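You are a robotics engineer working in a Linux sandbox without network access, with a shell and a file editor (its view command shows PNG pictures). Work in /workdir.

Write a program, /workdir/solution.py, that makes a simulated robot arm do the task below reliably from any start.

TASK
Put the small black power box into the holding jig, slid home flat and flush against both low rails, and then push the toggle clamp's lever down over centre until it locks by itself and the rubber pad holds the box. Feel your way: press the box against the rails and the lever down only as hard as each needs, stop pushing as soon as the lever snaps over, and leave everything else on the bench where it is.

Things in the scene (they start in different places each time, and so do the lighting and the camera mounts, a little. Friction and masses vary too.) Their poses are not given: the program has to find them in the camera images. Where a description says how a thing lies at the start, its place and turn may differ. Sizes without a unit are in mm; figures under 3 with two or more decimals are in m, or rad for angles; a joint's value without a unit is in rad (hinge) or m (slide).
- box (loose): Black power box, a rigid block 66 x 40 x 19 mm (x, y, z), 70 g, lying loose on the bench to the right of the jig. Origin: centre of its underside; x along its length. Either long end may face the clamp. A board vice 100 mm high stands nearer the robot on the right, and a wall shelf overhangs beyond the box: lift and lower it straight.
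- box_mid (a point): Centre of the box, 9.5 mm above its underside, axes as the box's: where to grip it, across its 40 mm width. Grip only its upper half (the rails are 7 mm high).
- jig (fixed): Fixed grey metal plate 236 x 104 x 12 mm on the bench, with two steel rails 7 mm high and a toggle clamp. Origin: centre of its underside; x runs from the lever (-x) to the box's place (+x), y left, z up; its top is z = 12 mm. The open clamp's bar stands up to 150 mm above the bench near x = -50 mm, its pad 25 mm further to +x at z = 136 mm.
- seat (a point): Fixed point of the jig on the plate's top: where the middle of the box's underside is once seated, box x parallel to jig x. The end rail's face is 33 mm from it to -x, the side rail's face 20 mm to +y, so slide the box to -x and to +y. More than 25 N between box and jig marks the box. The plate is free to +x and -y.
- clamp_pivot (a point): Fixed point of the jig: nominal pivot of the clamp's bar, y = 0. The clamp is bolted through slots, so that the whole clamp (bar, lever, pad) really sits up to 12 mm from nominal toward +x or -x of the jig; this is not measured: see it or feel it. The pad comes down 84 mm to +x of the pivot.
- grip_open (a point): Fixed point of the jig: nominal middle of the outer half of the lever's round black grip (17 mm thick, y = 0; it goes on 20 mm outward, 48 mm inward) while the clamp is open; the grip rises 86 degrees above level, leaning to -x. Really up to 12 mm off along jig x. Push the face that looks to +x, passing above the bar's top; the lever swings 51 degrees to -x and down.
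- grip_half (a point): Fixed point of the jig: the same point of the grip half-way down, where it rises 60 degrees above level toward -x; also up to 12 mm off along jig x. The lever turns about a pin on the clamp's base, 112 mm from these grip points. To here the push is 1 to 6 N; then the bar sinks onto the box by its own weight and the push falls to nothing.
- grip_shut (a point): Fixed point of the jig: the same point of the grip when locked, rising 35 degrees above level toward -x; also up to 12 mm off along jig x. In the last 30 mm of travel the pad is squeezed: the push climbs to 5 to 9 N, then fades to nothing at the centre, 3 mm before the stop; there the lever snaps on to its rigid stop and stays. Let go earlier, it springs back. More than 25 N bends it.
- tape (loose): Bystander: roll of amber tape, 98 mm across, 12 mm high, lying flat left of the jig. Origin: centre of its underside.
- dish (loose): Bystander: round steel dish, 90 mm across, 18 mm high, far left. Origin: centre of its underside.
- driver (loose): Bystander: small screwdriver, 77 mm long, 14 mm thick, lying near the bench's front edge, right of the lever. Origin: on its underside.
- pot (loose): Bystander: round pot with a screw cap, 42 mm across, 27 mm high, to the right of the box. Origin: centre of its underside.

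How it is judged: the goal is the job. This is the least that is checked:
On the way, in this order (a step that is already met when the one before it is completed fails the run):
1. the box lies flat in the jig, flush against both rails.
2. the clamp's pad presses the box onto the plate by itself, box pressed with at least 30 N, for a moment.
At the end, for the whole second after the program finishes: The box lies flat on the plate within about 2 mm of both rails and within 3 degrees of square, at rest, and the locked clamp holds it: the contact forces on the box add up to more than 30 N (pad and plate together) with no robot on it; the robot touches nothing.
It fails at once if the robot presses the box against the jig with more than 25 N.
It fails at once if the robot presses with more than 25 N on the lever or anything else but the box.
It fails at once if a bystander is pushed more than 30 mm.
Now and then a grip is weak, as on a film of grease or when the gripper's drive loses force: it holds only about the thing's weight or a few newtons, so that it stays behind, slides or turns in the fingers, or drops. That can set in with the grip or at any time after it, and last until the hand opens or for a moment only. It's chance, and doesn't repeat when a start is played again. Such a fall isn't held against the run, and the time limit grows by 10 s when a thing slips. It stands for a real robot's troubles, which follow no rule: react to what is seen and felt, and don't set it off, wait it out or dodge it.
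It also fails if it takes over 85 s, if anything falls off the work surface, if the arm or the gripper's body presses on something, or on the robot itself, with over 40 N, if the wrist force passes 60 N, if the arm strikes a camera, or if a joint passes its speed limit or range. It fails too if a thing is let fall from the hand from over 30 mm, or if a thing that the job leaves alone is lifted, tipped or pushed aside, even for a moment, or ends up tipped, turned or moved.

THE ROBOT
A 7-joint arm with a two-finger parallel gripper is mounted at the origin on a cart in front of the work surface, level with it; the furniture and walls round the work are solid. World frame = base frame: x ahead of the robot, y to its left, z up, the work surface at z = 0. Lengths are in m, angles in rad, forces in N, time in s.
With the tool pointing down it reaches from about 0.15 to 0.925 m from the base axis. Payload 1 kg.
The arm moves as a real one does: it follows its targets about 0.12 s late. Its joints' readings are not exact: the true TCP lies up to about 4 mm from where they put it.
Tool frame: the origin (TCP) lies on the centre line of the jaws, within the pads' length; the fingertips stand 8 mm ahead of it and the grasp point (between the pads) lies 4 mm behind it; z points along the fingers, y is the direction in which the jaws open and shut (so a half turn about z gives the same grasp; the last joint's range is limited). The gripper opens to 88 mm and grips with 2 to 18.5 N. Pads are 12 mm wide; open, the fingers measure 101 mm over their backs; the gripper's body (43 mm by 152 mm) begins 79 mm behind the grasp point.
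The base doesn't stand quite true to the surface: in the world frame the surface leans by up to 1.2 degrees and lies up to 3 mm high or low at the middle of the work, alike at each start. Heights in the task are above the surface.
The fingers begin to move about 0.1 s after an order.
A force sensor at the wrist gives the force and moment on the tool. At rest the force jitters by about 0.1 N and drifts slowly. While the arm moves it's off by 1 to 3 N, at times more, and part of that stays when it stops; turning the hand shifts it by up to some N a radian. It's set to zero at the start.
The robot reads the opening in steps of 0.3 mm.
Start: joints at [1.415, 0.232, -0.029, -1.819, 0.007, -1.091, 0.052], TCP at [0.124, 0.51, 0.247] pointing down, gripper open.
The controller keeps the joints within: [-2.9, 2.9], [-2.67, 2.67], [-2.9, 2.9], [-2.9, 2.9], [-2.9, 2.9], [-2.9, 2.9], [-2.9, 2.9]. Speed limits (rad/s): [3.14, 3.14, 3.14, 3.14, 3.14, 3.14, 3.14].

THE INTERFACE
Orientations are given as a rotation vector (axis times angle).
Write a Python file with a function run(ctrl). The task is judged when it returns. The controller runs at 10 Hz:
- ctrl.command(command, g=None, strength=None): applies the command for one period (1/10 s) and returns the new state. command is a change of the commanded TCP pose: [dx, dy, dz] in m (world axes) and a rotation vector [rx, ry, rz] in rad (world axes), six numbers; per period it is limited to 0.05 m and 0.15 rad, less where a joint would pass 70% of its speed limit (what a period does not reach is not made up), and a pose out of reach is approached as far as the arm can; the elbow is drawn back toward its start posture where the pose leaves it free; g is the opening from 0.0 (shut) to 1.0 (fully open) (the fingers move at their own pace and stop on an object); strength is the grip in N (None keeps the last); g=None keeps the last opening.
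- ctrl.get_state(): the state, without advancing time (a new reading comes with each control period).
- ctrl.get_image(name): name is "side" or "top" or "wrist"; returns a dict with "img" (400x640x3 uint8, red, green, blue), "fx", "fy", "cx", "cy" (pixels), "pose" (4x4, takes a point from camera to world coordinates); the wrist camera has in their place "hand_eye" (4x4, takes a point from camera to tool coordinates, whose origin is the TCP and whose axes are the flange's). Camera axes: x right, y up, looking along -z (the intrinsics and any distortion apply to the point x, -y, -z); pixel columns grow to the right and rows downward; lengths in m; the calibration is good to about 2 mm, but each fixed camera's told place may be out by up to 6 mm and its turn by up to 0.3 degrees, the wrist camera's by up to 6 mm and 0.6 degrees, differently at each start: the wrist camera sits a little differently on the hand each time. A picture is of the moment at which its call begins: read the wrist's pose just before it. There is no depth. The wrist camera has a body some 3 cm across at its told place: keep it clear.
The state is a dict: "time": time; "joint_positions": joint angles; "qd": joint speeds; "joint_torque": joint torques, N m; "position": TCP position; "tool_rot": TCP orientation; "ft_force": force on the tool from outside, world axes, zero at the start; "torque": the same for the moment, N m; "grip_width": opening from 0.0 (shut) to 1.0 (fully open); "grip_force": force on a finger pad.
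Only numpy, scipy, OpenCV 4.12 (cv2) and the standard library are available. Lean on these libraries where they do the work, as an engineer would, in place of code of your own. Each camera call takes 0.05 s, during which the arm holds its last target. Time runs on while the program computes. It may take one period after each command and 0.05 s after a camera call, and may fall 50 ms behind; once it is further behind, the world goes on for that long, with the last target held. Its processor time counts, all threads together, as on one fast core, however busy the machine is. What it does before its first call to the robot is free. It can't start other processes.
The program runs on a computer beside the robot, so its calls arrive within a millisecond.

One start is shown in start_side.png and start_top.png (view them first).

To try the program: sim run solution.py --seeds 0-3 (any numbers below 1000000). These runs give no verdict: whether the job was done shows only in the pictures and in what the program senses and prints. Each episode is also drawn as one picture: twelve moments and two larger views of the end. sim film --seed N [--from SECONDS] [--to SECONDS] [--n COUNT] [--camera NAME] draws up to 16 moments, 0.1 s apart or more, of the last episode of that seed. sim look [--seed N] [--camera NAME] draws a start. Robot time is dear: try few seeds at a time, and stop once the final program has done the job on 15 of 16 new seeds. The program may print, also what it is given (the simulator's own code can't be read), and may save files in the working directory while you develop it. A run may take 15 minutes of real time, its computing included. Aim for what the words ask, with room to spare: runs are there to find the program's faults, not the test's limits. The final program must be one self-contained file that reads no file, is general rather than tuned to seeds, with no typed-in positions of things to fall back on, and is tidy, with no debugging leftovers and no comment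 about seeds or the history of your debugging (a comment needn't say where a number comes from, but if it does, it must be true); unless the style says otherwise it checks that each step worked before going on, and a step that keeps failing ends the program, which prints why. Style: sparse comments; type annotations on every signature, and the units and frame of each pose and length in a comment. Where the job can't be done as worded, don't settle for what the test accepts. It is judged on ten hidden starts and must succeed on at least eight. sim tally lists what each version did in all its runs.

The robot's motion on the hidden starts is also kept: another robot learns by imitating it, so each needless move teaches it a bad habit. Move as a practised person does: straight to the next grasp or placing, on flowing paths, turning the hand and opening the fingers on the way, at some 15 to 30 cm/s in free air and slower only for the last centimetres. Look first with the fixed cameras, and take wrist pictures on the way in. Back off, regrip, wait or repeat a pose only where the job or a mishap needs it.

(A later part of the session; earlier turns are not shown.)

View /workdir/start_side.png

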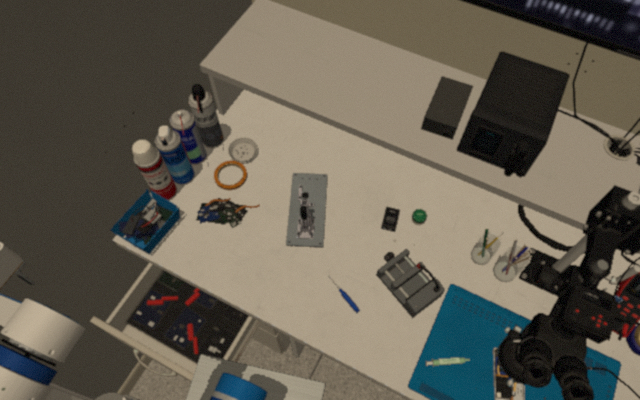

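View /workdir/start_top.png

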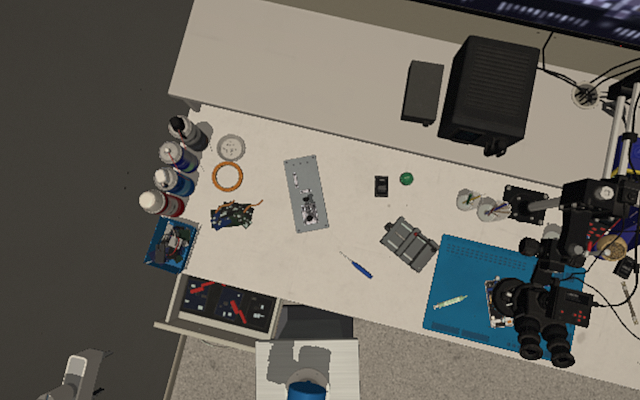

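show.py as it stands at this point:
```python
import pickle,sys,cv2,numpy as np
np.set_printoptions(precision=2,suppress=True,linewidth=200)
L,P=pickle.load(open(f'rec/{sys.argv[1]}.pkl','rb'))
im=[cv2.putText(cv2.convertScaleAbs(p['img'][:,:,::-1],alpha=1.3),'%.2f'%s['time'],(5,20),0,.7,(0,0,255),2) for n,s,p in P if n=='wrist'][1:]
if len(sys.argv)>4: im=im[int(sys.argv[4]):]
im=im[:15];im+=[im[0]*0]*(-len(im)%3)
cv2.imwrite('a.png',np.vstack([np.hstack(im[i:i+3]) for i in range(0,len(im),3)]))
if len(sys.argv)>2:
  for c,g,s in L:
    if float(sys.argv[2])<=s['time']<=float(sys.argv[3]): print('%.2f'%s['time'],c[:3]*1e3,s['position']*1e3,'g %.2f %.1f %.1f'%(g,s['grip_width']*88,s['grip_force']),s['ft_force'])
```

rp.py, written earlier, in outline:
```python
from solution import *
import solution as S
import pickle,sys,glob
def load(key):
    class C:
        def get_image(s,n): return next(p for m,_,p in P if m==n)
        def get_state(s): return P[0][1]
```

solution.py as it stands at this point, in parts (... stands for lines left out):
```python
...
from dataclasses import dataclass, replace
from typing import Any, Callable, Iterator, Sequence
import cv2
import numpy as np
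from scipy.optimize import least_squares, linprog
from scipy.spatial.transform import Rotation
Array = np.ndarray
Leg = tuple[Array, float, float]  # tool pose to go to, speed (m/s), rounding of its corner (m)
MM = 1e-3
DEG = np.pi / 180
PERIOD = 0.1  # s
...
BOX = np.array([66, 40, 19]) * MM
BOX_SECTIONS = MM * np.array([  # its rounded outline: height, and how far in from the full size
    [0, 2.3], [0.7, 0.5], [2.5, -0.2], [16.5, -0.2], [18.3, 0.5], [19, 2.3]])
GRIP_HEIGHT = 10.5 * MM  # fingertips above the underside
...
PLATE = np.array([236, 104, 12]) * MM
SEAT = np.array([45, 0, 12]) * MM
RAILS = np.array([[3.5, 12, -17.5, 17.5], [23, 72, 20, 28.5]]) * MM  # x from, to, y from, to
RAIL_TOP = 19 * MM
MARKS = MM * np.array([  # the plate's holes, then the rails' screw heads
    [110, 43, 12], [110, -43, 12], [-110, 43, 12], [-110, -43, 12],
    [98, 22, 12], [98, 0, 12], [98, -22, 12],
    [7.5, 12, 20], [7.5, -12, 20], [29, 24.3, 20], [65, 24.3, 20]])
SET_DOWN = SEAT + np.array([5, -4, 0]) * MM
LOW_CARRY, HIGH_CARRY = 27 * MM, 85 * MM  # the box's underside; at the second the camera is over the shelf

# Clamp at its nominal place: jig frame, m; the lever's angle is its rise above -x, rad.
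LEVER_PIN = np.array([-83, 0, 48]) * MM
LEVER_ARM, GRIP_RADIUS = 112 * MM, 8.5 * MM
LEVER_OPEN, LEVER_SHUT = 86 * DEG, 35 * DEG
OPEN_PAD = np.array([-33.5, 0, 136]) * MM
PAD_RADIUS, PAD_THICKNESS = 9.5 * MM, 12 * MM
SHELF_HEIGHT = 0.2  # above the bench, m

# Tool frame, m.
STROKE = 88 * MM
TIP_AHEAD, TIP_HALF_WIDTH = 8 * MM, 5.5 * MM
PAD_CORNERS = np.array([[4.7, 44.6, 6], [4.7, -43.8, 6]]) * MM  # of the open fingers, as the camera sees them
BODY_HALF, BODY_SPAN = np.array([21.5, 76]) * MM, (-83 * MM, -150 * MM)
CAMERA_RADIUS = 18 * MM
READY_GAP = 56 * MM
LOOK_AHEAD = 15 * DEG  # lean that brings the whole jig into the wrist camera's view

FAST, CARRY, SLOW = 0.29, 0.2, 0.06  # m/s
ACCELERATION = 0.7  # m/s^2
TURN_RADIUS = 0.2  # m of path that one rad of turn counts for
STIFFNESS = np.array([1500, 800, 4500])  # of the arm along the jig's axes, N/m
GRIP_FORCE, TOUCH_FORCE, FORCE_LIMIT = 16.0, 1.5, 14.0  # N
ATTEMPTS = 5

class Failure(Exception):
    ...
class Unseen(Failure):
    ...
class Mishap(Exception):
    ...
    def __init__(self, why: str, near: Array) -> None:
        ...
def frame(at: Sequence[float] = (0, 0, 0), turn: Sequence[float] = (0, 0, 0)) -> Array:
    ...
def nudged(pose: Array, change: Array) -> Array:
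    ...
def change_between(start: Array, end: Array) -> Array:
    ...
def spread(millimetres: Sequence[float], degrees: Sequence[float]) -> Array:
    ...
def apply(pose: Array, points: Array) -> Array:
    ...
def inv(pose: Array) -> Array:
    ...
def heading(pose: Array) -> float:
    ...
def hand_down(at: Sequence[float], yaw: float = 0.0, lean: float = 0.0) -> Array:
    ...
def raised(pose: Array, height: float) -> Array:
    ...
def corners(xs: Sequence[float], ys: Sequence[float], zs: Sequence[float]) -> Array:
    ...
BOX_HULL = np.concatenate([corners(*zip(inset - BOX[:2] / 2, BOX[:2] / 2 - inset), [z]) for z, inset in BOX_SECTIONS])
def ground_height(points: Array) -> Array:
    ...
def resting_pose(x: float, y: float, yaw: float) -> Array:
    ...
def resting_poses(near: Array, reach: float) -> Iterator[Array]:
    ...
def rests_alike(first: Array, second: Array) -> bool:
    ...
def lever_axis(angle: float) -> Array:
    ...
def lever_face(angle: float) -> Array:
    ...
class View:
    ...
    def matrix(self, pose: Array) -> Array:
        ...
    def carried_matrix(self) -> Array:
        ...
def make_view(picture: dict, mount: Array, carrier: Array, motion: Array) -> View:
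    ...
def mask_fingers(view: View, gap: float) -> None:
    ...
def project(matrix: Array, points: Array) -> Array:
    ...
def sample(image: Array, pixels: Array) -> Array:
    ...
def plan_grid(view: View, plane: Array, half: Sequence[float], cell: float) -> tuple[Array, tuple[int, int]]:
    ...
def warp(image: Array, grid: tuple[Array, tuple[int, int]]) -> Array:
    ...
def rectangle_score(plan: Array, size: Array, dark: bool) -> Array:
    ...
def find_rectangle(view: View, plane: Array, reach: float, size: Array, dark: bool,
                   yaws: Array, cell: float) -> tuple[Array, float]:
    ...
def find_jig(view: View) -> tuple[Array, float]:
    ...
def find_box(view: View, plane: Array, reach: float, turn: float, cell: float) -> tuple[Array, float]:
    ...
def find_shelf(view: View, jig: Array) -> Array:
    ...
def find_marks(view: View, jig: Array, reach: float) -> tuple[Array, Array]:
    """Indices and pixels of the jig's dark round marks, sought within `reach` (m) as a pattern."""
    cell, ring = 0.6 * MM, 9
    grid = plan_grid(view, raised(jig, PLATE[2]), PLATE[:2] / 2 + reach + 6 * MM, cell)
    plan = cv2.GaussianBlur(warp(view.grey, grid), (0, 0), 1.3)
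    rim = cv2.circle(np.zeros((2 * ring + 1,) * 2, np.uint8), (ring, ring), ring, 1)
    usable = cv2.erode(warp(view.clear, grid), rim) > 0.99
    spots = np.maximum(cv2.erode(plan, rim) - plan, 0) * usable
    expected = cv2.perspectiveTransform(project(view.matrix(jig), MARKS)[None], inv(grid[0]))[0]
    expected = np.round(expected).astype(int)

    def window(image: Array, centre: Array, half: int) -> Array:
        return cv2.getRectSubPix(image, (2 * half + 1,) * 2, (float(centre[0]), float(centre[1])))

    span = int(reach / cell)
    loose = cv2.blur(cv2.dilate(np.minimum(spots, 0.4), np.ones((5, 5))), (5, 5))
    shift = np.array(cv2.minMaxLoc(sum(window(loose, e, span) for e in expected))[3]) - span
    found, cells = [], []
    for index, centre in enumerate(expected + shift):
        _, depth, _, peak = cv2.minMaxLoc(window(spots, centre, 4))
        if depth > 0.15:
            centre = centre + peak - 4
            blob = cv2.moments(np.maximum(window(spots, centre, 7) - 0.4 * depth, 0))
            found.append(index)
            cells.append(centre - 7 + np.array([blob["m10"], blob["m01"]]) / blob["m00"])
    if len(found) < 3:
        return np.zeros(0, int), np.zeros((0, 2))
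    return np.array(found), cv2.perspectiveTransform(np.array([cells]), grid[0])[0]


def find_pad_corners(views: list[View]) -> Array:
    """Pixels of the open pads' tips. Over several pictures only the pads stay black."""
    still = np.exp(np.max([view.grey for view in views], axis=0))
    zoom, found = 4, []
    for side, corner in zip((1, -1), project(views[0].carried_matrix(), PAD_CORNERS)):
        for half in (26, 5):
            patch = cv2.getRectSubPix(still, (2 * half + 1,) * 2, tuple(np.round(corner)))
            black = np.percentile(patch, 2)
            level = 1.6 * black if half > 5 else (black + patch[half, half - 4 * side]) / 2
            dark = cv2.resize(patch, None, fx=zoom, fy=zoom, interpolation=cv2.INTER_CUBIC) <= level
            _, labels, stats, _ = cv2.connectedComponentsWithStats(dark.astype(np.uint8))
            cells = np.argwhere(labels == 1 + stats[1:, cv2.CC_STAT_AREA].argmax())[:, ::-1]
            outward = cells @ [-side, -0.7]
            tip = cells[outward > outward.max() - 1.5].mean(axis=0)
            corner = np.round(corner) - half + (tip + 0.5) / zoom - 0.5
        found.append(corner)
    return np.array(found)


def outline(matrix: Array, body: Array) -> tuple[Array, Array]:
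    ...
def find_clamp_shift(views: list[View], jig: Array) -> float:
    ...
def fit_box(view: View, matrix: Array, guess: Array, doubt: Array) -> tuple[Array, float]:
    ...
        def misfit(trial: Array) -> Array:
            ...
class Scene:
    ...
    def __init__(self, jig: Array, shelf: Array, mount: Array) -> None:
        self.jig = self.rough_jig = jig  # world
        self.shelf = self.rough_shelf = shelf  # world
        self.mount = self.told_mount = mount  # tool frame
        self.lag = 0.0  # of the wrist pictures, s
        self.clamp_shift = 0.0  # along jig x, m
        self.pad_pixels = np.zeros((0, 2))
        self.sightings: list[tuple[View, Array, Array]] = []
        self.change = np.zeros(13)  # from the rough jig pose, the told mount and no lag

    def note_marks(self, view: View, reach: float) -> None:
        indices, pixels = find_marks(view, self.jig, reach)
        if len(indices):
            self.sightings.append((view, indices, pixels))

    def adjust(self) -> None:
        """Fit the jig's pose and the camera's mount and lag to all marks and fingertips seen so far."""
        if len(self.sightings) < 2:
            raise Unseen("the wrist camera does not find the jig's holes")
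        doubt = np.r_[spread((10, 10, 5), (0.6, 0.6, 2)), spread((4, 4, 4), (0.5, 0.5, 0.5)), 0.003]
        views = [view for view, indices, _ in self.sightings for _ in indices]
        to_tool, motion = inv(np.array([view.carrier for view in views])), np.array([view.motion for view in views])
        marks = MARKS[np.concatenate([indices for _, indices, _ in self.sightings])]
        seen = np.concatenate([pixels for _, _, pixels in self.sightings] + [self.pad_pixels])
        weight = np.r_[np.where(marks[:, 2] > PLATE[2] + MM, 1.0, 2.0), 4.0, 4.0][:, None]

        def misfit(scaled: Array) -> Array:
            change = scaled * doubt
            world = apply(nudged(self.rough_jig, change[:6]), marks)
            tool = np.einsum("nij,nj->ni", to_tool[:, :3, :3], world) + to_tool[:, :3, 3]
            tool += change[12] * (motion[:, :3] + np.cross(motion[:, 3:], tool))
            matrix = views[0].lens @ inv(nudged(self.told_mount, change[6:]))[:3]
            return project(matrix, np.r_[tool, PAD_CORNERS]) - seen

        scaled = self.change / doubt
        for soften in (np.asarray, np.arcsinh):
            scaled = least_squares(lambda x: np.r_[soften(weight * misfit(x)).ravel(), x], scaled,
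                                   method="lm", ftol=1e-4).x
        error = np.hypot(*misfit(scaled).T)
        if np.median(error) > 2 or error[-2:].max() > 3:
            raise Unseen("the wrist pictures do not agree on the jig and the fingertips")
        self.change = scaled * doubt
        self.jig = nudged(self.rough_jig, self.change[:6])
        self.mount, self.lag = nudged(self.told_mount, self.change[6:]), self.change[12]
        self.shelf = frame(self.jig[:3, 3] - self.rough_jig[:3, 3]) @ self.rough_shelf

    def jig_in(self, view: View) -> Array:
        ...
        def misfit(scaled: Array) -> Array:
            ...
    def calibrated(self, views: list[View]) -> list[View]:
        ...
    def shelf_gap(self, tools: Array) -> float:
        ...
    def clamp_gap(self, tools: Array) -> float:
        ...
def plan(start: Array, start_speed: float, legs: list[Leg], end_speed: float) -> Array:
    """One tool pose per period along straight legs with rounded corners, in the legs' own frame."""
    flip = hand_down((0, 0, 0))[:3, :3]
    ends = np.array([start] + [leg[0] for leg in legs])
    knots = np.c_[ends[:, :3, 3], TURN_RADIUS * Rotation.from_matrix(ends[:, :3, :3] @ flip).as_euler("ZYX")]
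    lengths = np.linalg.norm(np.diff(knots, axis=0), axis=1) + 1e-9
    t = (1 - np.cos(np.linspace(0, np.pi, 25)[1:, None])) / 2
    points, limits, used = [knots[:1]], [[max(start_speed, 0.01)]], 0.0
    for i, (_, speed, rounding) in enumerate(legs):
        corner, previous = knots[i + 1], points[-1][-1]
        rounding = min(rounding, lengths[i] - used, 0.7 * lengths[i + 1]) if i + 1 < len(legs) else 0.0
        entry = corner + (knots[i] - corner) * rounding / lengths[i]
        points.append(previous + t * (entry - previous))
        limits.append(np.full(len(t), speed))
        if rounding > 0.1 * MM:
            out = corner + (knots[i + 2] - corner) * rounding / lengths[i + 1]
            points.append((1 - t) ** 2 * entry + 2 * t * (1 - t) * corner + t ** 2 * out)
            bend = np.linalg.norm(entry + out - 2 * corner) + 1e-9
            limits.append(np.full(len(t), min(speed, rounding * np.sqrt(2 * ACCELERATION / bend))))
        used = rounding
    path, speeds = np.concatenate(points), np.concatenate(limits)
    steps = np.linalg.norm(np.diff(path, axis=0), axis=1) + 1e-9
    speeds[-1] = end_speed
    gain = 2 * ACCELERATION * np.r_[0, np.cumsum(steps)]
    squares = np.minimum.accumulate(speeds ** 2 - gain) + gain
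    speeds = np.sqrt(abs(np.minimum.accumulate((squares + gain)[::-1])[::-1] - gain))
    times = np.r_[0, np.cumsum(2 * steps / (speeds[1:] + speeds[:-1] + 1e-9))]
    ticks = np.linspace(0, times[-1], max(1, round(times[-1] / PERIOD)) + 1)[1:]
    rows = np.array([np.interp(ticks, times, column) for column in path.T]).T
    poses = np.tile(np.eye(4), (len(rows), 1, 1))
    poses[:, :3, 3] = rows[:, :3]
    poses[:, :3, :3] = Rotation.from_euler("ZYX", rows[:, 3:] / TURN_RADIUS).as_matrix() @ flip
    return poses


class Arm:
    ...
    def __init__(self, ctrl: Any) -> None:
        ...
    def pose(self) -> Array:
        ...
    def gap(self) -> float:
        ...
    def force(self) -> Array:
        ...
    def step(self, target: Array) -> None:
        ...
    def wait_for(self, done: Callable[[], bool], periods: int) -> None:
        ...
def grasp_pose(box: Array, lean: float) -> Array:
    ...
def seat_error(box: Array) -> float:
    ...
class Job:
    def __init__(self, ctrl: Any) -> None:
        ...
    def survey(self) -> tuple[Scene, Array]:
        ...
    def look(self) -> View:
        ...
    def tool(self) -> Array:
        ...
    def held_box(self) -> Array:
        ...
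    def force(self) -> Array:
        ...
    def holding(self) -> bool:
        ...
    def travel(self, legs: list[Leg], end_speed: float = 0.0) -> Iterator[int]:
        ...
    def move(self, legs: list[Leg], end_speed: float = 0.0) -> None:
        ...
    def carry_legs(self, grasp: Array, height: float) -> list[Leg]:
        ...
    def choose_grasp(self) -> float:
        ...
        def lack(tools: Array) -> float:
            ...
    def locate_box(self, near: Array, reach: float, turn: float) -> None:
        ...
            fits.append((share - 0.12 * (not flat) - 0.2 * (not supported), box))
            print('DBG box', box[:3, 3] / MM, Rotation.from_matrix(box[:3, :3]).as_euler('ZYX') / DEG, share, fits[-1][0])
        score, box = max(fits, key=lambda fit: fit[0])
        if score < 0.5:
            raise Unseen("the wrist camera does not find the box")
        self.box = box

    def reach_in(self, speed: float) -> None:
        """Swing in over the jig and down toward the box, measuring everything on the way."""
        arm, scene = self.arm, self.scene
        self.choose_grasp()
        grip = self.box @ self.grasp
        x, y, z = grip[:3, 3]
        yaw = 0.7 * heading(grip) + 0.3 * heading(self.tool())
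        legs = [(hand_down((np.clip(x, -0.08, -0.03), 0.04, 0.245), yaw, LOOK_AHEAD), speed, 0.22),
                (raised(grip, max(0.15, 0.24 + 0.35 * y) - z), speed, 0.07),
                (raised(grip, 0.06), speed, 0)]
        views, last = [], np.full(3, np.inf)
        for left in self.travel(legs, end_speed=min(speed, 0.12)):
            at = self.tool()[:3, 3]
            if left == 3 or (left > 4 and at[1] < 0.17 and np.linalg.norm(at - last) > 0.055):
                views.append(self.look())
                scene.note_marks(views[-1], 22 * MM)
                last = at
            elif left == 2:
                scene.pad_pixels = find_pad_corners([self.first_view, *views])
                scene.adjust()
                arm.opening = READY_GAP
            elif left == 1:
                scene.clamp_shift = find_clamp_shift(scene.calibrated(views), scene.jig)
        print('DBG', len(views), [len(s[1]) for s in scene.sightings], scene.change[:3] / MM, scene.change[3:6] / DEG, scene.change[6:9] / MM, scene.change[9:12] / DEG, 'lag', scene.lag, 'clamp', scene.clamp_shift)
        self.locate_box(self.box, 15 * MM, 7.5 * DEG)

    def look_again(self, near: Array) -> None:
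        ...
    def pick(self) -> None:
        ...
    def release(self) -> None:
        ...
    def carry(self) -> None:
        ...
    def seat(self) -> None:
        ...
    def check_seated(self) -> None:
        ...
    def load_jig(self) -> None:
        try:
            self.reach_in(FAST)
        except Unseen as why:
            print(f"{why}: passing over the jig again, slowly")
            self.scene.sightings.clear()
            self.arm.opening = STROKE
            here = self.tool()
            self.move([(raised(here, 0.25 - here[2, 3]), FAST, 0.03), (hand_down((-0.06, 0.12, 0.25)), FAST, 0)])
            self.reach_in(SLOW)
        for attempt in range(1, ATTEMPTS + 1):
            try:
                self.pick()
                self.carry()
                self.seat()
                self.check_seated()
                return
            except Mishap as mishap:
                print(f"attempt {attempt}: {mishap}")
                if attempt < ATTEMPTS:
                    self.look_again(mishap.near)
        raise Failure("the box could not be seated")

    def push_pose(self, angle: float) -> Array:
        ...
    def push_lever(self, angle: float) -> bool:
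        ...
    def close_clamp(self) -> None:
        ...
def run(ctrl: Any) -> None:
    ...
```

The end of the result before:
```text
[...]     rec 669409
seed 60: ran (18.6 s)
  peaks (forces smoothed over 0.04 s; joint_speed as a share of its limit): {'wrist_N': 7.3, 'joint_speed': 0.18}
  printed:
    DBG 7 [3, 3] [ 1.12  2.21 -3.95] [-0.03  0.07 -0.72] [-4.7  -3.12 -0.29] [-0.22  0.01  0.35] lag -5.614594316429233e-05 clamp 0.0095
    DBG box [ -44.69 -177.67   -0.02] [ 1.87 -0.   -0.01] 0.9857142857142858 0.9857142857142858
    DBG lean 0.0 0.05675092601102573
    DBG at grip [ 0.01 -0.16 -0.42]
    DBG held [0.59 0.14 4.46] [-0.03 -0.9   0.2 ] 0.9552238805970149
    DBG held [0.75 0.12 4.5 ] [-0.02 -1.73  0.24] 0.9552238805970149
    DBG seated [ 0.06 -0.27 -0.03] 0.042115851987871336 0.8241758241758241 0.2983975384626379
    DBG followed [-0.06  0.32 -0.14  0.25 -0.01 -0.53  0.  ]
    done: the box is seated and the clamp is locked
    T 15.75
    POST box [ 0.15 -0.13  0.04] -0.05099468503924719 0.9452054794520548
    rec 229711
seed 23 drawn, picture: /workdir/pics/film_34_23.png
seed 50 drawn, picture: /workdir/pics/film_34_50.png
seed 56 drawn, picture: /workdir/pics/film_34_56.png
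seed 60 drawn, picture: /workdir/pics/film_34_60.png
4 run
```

```bash
cd /workdir; python3 show.py 229711 0 0; python3 - <<'E'
import cv2
im=cv2.imread('/workdir/a.png')[:800];cv2.imwrite('/workdir/a.png',im)
E
```

View /workdir/a.png

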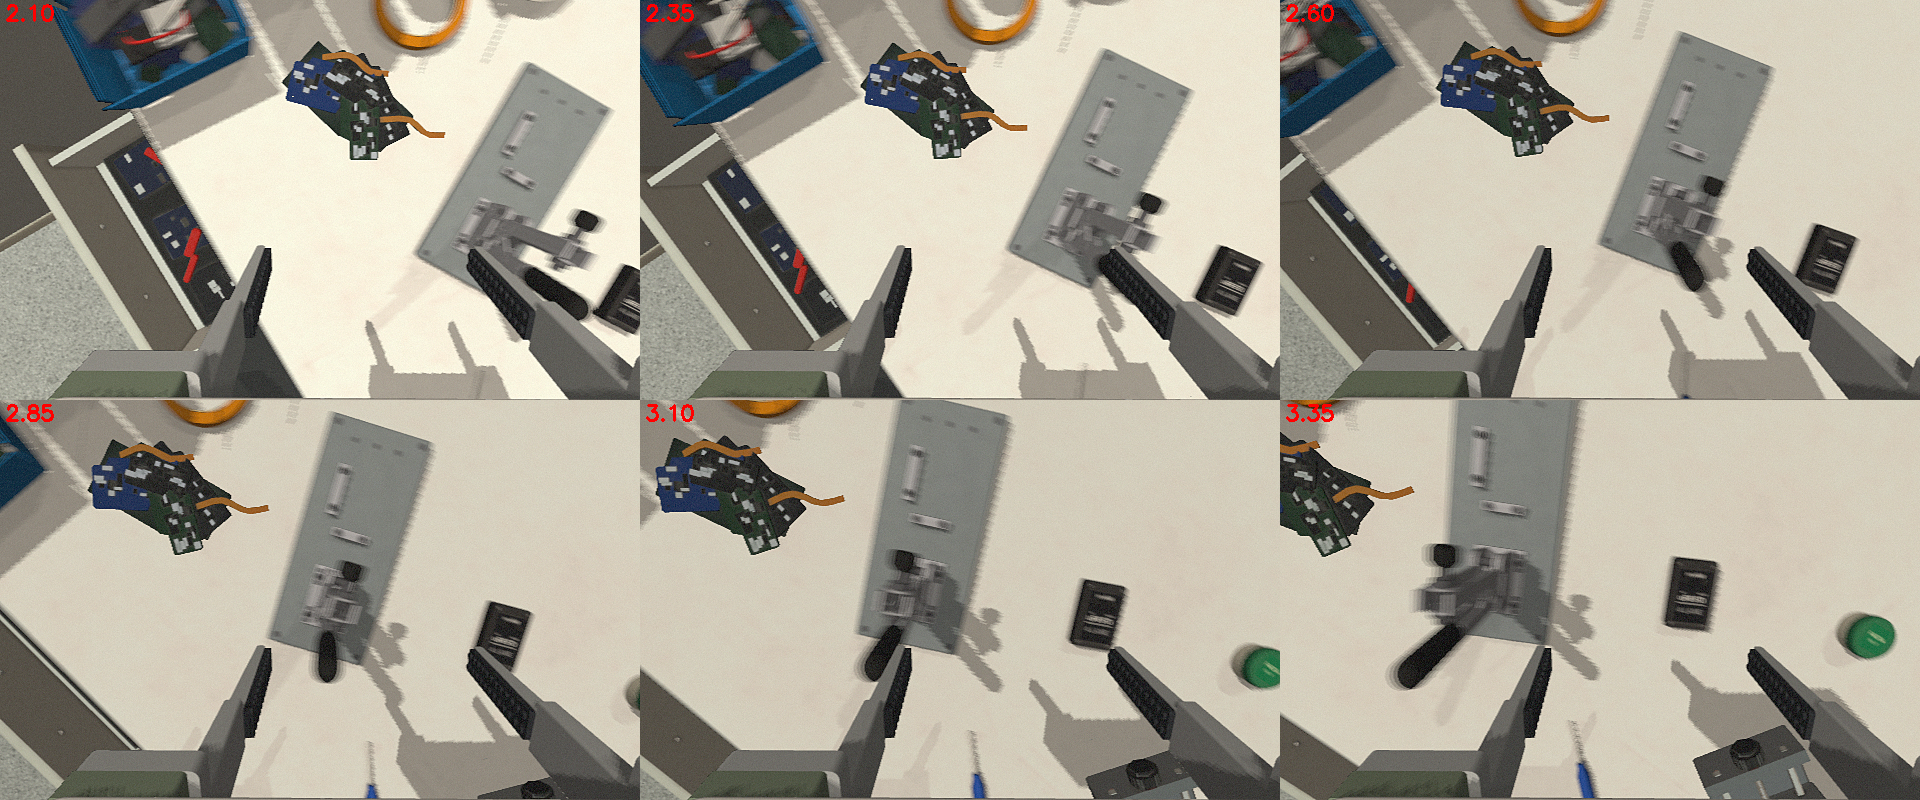

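```bash
cd /workdir; cat > ev.py <<'E'
from rp import *
import builtins
def evaluate(verbose=True):
  errs=[]
  for f in sorted(glob.glob('rec/*.pkl')):
    key=f[4:10]
    if key in('587338','335870','195473','380981','619468','843105'): continue
    try: j,V,n,W,L=load(key)
    except Failure as e: print(key,e);continue
    jig=j.scene.jig
    k=next(i for i,(c,g,s) in enumerate(L) if s['grip_force']>10)
    T=inv(jig)@frame(L[k][2]['position'],L[k][2]['tool_rot'])
    gr=grasp_pose(frame((0,-.3,0)),np.arcsin(T[0,2]));H=[v for v,(s,p) in zip(V,W) if s['grip_force']>10][0]
    h,_=fit_box(H,H.carried_matrix()@inv(gr),np.eye(4),spread((5,.5,3),(.3,5,.5)))
    true=T@inv(gr)@h
    g=resting_pose(*true[:2,3],heading(true))
    b,sh=fit_box(V[n],V[n].matrix(jig),g,spread((10,10,5),(.1,.1,10)))
    errs.append((true[2,3]*1e3,(true-b)[2,3]*1e3))
    if verbose: print(key,'plane err %.1f size err %.1f'%errs[-1],[len(s[1]) for s in j.scene.sightings],'lag %.1f'%(j.scene.lag*1e3),'clamp',find_clamp_shift(V[:n],jig))
  e=np.array(errs);print('mean',e.mean(0),'sd',e.std(0),'max',abs(e).max(0),'corr',np.corrcoef(e.T)[0,1])
if __name__=='__main__': evaluate()
E
python3 ev.py | tail -1
python3 - <<'E'
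s=open('solution.py').read()
def rep(a,b):
    global s
    assert s.count(a)==1,a
    s=s.replace(a,b)
def between(a,b,new):
    global s
    i=s.index(a);j=s.index(b,i);s=s[:i]+new+s[j:]
between("    rim = cv2.circle(","    def window(",'''    expected, earlier = (cv2.perspectiveTransform(project(seen.matrix(jig), MARKS)[None], inv(grid[0]))[0]
                         for seen in (view, replace(view, lag=view.lag + LONGEST_EXPOSURE / 2)))
    smear = np.clip(np.round(np.median(earlier - expected, axis=0)), -ring, ring).astype(int)
    expected = np.round(expected).astype(int)
    spots = np.zeros_like(plan)
    for stretch in (0 * smear, smear):  # a mark is darker than all of a rim round it, or round its blurred streak
        inside = cv2.line(np.zeros((4 * ring + 3,) * 2, np.uint8), 2 * ring + 1 - stretch, 2 * ring + 1 + stretch,
                          1, 2 * ring)
        rim = inside - cv2.erode(inside, cv2.getStructuringElement(cv2.MORPH_CROSS, (3, 3)))
        spots = np.maximum(spots, (cv2.erode(plan, rim) - plan) * (cv2.erode(warp(view.clear, grid), rim) > 0.99))

''')
rep("if depth > 0.15:","if depth > 0.08:")
rep("window(spots, centre, 7)","window(spots, centre, ring)");rep("centre - 7 +","centre - ring +")
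rep("READY_GAP = 56 * MM\n","READY_GAP = 56 * MM\nLONGEST_EXPOSURE = 0.03  # s\n")
open('solution.py','w').write(s)
E
python3 ev.py
```

```text
mean [0.55 1.24] sd [1.19 1.36] max [3.99 4.27] corr 0.8083838772854698
110377 plane err 0.7 size err 1.0 [10, 10, 7, 6, 9, 9] lag -1.7 clamp -0.001
210591 plane err -0.1 size err 0.4 [7, 10, 10, 10, 10, 8] lag -1.6 clamp -0.011
229711 plane err 2.1 size err 4.1 [8, 8, 8, 9, 8, 3, 4] lag 0.2 clamp 0.01
233775 plane err 0.5 size err 2.4 [11, 10, 9, 10, 5, 5, 4, 5] lag 0.2 clamp -0.007
301093 plane err 0.4 size err 0.3 [6, 10, 10, 11, 10, 10] lag -0.6 clamp -0.0035
302599 plane err 1.0 size err 0.2 [3, 9, 11, 10, 11, 11, 8, 3] lag -0.5 clamp -0.012
331546 plane err 0.5 size err 1.1 [10, 10, 9, 5, 3] lag -1.5 clamp -0.01
415564 plane err 0.9 size err 3.1 [10, 10, 10, 10, 9, 5, 4, 4] lag 1.4 clamp -0.008
530605 plane err -1.0 size err -0.6 [4, 8, 11, 11, 10, 10, 9, 9] lag -0.8 clamp 0.003
600413 plane err -0.2 size err -0.2 [9, 10, 10, 10, 7, 5, 7] lag 0.1 clamp 0.0045000000000000005
669409 plane err -1.1 size err -0.5 [6, 6, 11, 10, 10] lag 0.1 clamp 0.0
725695 plane err 0.4 size err 0.8 [10, 10, 9, 6, 4] lag 0.9 clamp 0.0095
808156 plane err -0.2 size err 0.9 [10, 11, 10, 10, 4, 4] lag 0.3 clamp 0.005
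897934 plane err -0.5 size err 1.2 [5, 10, 10, 10, 4, 4] lag -2.3 clamp -0.0055
923737 plane err 1.3 size err 2.7 [4, 10, 9, 7, 4] lag 4.3 clamp -0.0075
988637 plane err 1.2 size err 2.4 [9, 7, 4, 4, 3] lag -2.5 clamp -0.01
mean [0.37 1.21] sd [0.84 1.33] max [2.1  4.09] corr 0.7971542865200522
```

```bash
cd /workdir; cat > ev2.py <<'E'
import re,solution as S,ev,rp
from rp import *
src=open('solution.py').read()
# streak length from the holes' second moments
for f in sorted(glob.glob('rec/*.pkl')):
    key=f[4:10]
    if key in('587338','335870','195473','380981','619468','843105'): continue
    j,V,n,W,L=load(key);ex=[]
    for v,idx,px in j.scene.sightings:
        v=j.scene.calibrated([v])[0];cell=.5*MM
        for i in idx[(idx>=4)&(idx<7)]:
            g=plan_grid(v,j.scene.jig@frame(MARKS[i]),(9*MM,9*MM),cell);p=np.exp(warp(v.grey,g))
            a,b=(cv2.perspectiveTransform(project(w.matrix(j.scene.jig),MARKS[[i]])[None],inv(g[0]))[0,0] for w in(v,replace(v,lag=v.lag+.01)))
            vel=(b-a)/.01;u=vel/np.linalg.norm(vel);d=np.median(p)-p;d=np.maximum(d-.25*d.max(),0);m=cv2.moments(d)
            C=np.array([[m['mu20'],m['mu11']],[m['mu11'],m['mu02']]])/m['m00'];w=np.array([-u[1],u[0]])
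            ex.append(np.sqrt(12*max(u@C@u-w@C@w,0))/np.linalg.norm(vel))
    print(key,len(ex),'exposure ms',np.percentile(ex,[25,50,75])*1e3 if ex else None)
E
python3 ev2.py; cp solution.py sol_bak.py; for lag in 0.007 0.015; do sed -i "s/self.change = scaled \* doubt/self.change = scaled * doubt/; s/tool += change\[12\] \*/tool += (change[12] + $lag) */; s/, self.change\[12\]$/, self.change[12] + $lag/" solution.py; python3 ev.py | grep "229711\|415564\|988637\|923737\|233775"; cp sol_bak.py solution.py; done
```

```text
110377 13 exposure ms [ 0.    3.92 46.6 ]
210591 16 exposure ms [0.   1.92 4.44]
229711 15 exposure ms [26.8  27.76 28.53]
233775 12 exposure ms [13.05 13.98 14.41]
301093 15 exposure ms [0.   0.7  1.67]
302599 17 exposure ms [2.36 3.64 6.21]
331546 9 exposure ms [0. 0. 0.]
415564 14 exposure ms [21.11 21.77 22.6 ]
530605 20 exposure ms [0.   1.3  4.54]
600413 14 exposure ms [ 3.58  5.   37.29]
669409 10 exposure ms [0.   0.84 2.65]
725695 9 exposure ms [4.06 4.68 4.83]
808156 12 exposure ms [1.94 3.3  3.69]
897934 9 exposure ms [0.   0.   3.37]
923737 8 exposure ms [19.01 19.4  19.48]
988637 4 exposure ms [ 7.81  8.65 11.77]
229711 plane err 1.6 size err 2.7 [8, 8, 8, 9, 8, 3, 4] lag 6.0 clamp 0.01
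233775 plane err -0.2 size err 1.3 [11, 10, 9, 10, 5, 5, 4, 5] lag 5.4 clamp -0.007
415564 plane err 0.4 size err 2.0 [10, 10, 10, 10, 9, 5, 4, 4] lag 6.6 clamp -0.008
923737 plane err 1.1 size err 2.1 [4, 10, 9, 7, 4] lag 7.6 clamp -0.0075
988637 plane err 0.5 size err 0.9 [9, 7, 4, 4, 3] lag 4.6 clamp -0.01
229711 plane err 1.1 size err 1.1 [8, 8, 8, 9, 8, 3, 4] lag 12.6 clamp 0.01
233775 plane err -0.9 size err 0.0 [11, 10, 9, 10, 5, 5, 4, 5] lag 11.5 clamp -0.007
415564 plane err -0.2 size err 0.7 [10, 10, 10, 10, 9, 5, 4, 4] lag 12.6 clamp -0.008
923737 plane err 0.7 size err 0.7 [4, 10, 9, 7, 4] lag 11.1 clamp -0.0075
988637 plane err -0.2 size err -0.8 [9, 7, 4, 4, 3] lag 12.3 clamp -0.0105
```

```bash
cd /workdir; python3 - <<'E'
s=open('solution.py').read()
def rep(a,b):
    global s
    assert s.count(a)==1,a
    s=s.replace(a,b)
def between(a,b,new):
    global s
    i=s.index(a);j=s.index(b,i);s=s[:i]+new+s[j:]
rep("def find_pad_corners(",'''def streak_times(view: View, jig: Array, indices: Array, pixels: Array) -> list[float]:
    """The exposure (s) as told by each small hole: how much longer it shows along the motion than across it."""
    times = []
    for index, pixel in zip(indices, pixels):
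        if index not in SMALL_HOLES:
            continue
        to_pixels, size = plan_grid(view, jig @ frame(MARKS[index]), (9 * MM, 9 * MM), 0.5 * MM)
        track = np.array([project(replace(view, lag=lag).matrix(jig), MARKS[index]) for lag in (0, 0.01)])
        start, end, centre = cv2.perspectiveTransform(np.r_[track, [pixel]][None], inv(to_pixels))[0]
        along = (end - start) / 0.01  # cells per second
        speed = np.hypot(*along)
        if speed < 200:
            continue
        to_pixels[:, 2] += to_pixels[:, :2] @ (centre - np.array(size) // 2)
        patch = np.exp(warp(view.grey, (to_pixels, size)))
        dark = np.median(patch) - patch
        blob = cv2.moments(np.maximum(dark - 0.25 * dark.max(), 0))
        scatter = np.array([[blob["mu20"], blob["mu11"]], [blob["mu11"], blob["mu02"]]]) / (blob["m00"] + 1e-9)
        excess = 2 * along @ scatter @ along / speed ** 2 - np.trace(scatter)
        times.append(min(np.sqrt(12 * max(excess, 0)) / speed, LONGEST_EXPOSURE))
    return times


def find_pad_corners(''')
rep("SET_DOWN =","SMALL_HOLES = (4, 5, 6)  # among the marks\nSET_DOWN =")
rep("""        self.change = np.zeros(13)  # from the rough jig pose, the told mount and no lag""","""        self.exposures: list[float] = []  # s
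        self.change = np.zeros(13)  # from the rough jig pose, the told mount and half the exposure""")
rep("""            self.sightings.append((view, indices, pixels))
""","""            self.sightings.append((view, indices, pixels))
            self.exposures += streak_times(view, self.jig, indices, pixels)
""")
rep("        if len(self.sightings) < 2:","        if sum(len(indices) for _, indices, _ in self.sightings) < 15:")
rep("(0.5, 0.5, 0.5)), 0.003]\n","(0.5, 0.5, 0.5)), 0.0015]\n        lag = np.percentile(self.exposures or [LONGEST_EXPOSURE / 3], 40) / 2\n")
rep("tool += change[12] *","tool += (lag + change[12]) *")
rep("self.change[6:]), self.change[12]","self.change[6:]), lag + self.change[12]")
rep("min(speed, rounding * np.sqrt(2 * ACCELERATION / bend))))","min(speed, legs[i + 1][1], rounding * np.sqrt(2 * ACCELERATION / bend))))")
rep("            limits.append(np.full(len(t), min(speed, legs[i + 1][1], rounding * np.sqrt(2 * ACCELERATION / bend))))","            cornering = min(speed, legs[i + 1][1], rounding * np.sqrt(2 * ACCELERATION / bend))\n            limits.append(np.full(len(t), cornering))")
rep("def reach_in(self, speed: float) -> None:\n        \"\"\"Swing in over the jig and down toward the box, measuring everything on the way.","def reach_in(self, speed: float) -> None:\n        \"\"\"Swing in, pass over the jig at `speed` (m/s) and sink toward the box, measuring on the way.")
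rep("LOOK_AHEAD), speed, 0.22)","LOOK_AHEAD), FAST, 0.22)")
rep("self.reach_in(FAST)","self.reach_in(SIGHTING)")
rep("FAST, CARRY, SLOW = 0.29, 0.2, 0.06","FAST, SIGHTING, CARRY, SLOW = 0.29, 0.25, 0.2, 0.06")
open('solution.py','w').write(s)
E
python3 ev.py; ./go 60,4,35,41 | grep -v "DBG lever\|DBG press"
```

```text
110377 plane err 0.6 size err 0.7 [10, 10, 7, 6, 9, 9] lag -0.1 clamp -0.001
210591 plane err -0.2 size err 0.1 [7, 10, 10, 10, 10, 8] lag -0.2 clamp -0.011
229711 plane err 1.1 size err 1.0 [8, 8, 8, 9, 8, 3, 4] lag 13.0 clamp 0.01
233775 plane err -0.3 size err 1.1 [11, 10, 9, 10, 5, 5, 4, 5] lag 6.5 clamp -0.007
301093 plane err 0.4 size err 0.2 [6, 10, 10, 11, 10, 10] lag -0.2 clamp -0.0035
302599 plane err 0.8 size err -0.2 [3, 9, 11, 10, 11, 11, 8, 3] lag 1.2 clamp -0.012
331546 plane err 0.4 size err 0.9 [10, 10, 9, 5, 3] lag -0.6 clamp -0.01
415564 plane err -0.0 size err 1.2 [10, 10, 10, 10, 9, 5, 4, 4] lag 10.4 clamp -0.008
530605 plane err -1.0 size err -0.6 [4, 8, 11, 11, 10, 10, 9, 9] lag -0.4 clamp 0.003
600413 plane err -0.6 size err -0.6 [9, 10, 10, 10, 7, 5, 7] lag 2.1 clamp 0.0045000000000000005
669409 plane err -1.1 size err -0.5 [6, 6, 11, 10, 10] lag 0.0 clamp 0.0
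725695 plane err 0.3 size err 0.5 [10, 10, 9, 6, 4] lag 2.2 clamp 0.0095
808156 plane err -0.3 size err 0.7 [10, 11, 10, 10, 4, 4] lag 1.4 clamp 0.005
897934 plane err -0.4 size err 0.9 [5, 10, 10, 10, 4, 4] lag -0.9 clamp -0.006
923737 plane err 0.9 size err 1.6 [4, 10, 9, 7, 4] lag 9.3 clamp -0.0075
988637 plane err 0.6 size err 1.1 [9, 7, 4, 4, 3] lag 3.4 clamp -0.01
mean [0.07 0.5 ] sd [0.65 0.69] max [1.12 1.65] corr 0.5932295887395461
seed 60: ran (17.25 s)
  peaks (forces smoothed over 0.04 s; joint_speed as a share of its limit): {'wrist_N': 7.23, 'joint_speed': 0.17}
  printed:
    DBG 6 [10, 8, 8, 9, 5, 5] [ 0.37  6.12 -2.52] [-0.39  0.01 -0.06] [-5.41 -3.31 -0.53] [-0.34 -0.17  0.85] lag 0.011349303125123566 clamp 0.0095
    DBG box [ -46.45 -181.29   -0.04] [ 1.77 -0.    0.01] 1.0 1.0
    DBG lean 0.0 0.055526211119321864
    DBG at grip [ 0.08 -0.16 -0.31]
    DBG held [0.59 0.09 1.77] [ 0.01 -0.8   0.24] 0.9696969696969697
    DBG held [0.6  0.1  1.75] [ 0.01 -0.77  0.26] 0.9696969696969697
    DBG seated [ 0.06 -0.29  0.05] 0.02607487763734693 0.8602150537634409 0.3063367865854677
    DBG followed [ 0.33 -0.57 -0.48  0.34  0.47  0.13  0.  ]
    done: the box is seated and the clamp is locked
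    T 14.4
    POST box [ 0.24 -0.2   0.01] -0.026854400390089676 0.9333333333333333
    rec 229711
seed 4: ran (17.05 s)
  peaks (forces smoothed over 0.04 s; joint_speed as a share of its limit): {'wrist_N': 7.07, 'joint_speed': 0.18}
  printed:
    DBG 6 [10, 11, 10, 10, 5, 5] [ 9.   -0.14 -0.73] [-0.35  0.09 -0.1 ] [-2.62 -1.71  3.81] [ 0.13 -0.45  0.22] lag -0.00023925779744672743 clamp 0.0105
    DBG box [ -41.91 -165.76    0.03] [ 1.22 -0.   -0.01] 0.9857142857142858 0.9857142857142858
    DBG lean 1.5000000000000002 0.04898317637206008
    DBG at grip [ 0.2  -0.18 -0.36]
    DBG held [0.27 0.24 0.69] [-0.14 -1.67  0.23] 0.9701492537313433
    DBG held [0.31 0.22 0.69] [-0.13 -1.58  0.26] 0.9701492537313433
    DBG seated [ 0.63 -0.4  -0.01] 0.13082402094989537 0.9473684210526315 0.6786491910763942
    DBG followed [-0.46 -0.57 -0.38 -0.36 -0.13 -0.38  0.  ]
    done: the box is seated and the clamp is locked
    T 14.2
    POST box [ 0.42 -0.23  0.09] 0.08157752781515455 0.9154929577464789
    rec 389583
seed 35: ran (17.2 s)
  peaks (forces smoothed over 0.04 s; joint_speed as a share of its limit): {'wrist_N': 7.05, 'joint_speed': 0.2}
  printed:
    DBG 5 [10, 9, 9, 5] [ 4.35 -0.76 -0.95] [-0.41  0.1   0.43] [-4.57  2.68  4.35] [ 0.06 -0.77  0.16] lag 0.0005245712567762892 clamp -0.01
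    DBG box [-160.55 -121.4     0.03] [ 3.69  0.   -0.  ] 0.9857142857142858 0.9857142857142858
    DBG lean 0.0 0.14717522138184214
    DBG at grip [-0.01 -0.09 -0.21]
    DBG held [0.14 0.19 0.12] [-0.02 -0.95  0.27] 0.9692307692307692
    DBG held [0.01 0.2  0.36] [ 0.03 -0.73  0.36] 0.9523809523809523
    DBG seated [ 0.49 -0.57  0.02] 0.13015763877187841 0.967032967032967 0.6428399798115991
    DBG followed [0.25 0.46 0.44 0.23 0.44 0.06 0.  ]
    done: the box is seated and the clamp is locked
    T 14.25
    POST box [ 0.44 -0.28  0.1 ] -0.03515656264719817 0.875
    rec 694498
seed 41: ran (18.75 s)
  peaks (forces smoothed over 0.04 s; joint_speed as a share of its limit): {'wrist_N': 8.27, 'joint_speed': 0.17}
  printed:
    DBG 8 [5, 10, 11, 11, 11, 9, 10] [ 5.9   1.16 -1.68] [-0.19  0.38  0.6 ] [-1.78 -2.02 -5.16] [ 0.16 -0.09  0.85] lag 0.0009626722428701673 clamp 0.0075
    DBG box [  59.25 -316.48    0.2 ] [10.3  -0.    0.02] 0.9861111111111112 0.9861111111111112
    DBG lean 10.5 0.012285297386490854
    DBG at grip [ 0.43 -0.21 -0.1 ]
    DBG held [0.47 0.02 1.45] [-0.12 -2.37  0.46] 1.0
    DBG held [0.57 0.05 1.5 ] [-0.12 -2.23  0.35] 0.9859154929577465
    DBG seated [ 0.26 -0.15  0.01] 0.20000214019069174 0.9326923076923077 0.33253814626954536
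    DBG followed [-0.1  -0.23  0.08  0.38 -0.3  -0.49  0.  ]
    done: the box is seated and the clamp is locked
    T 15.9
    POST box [ 0.45 -0.06  0.08] 0.05378617670332419 0.9333333333333333
    rec 143480
seed 4 drawn, picture: /workdir/pics/film_38_4.png
seed 35 drawn, picture: /workdir/pics/film_38_35.png
seed 41 drawn, picture: /workdir/pics/film_38_41.png
seed 60 drawn, picture: /workdir/pics/film_38_60.png
4 run
```

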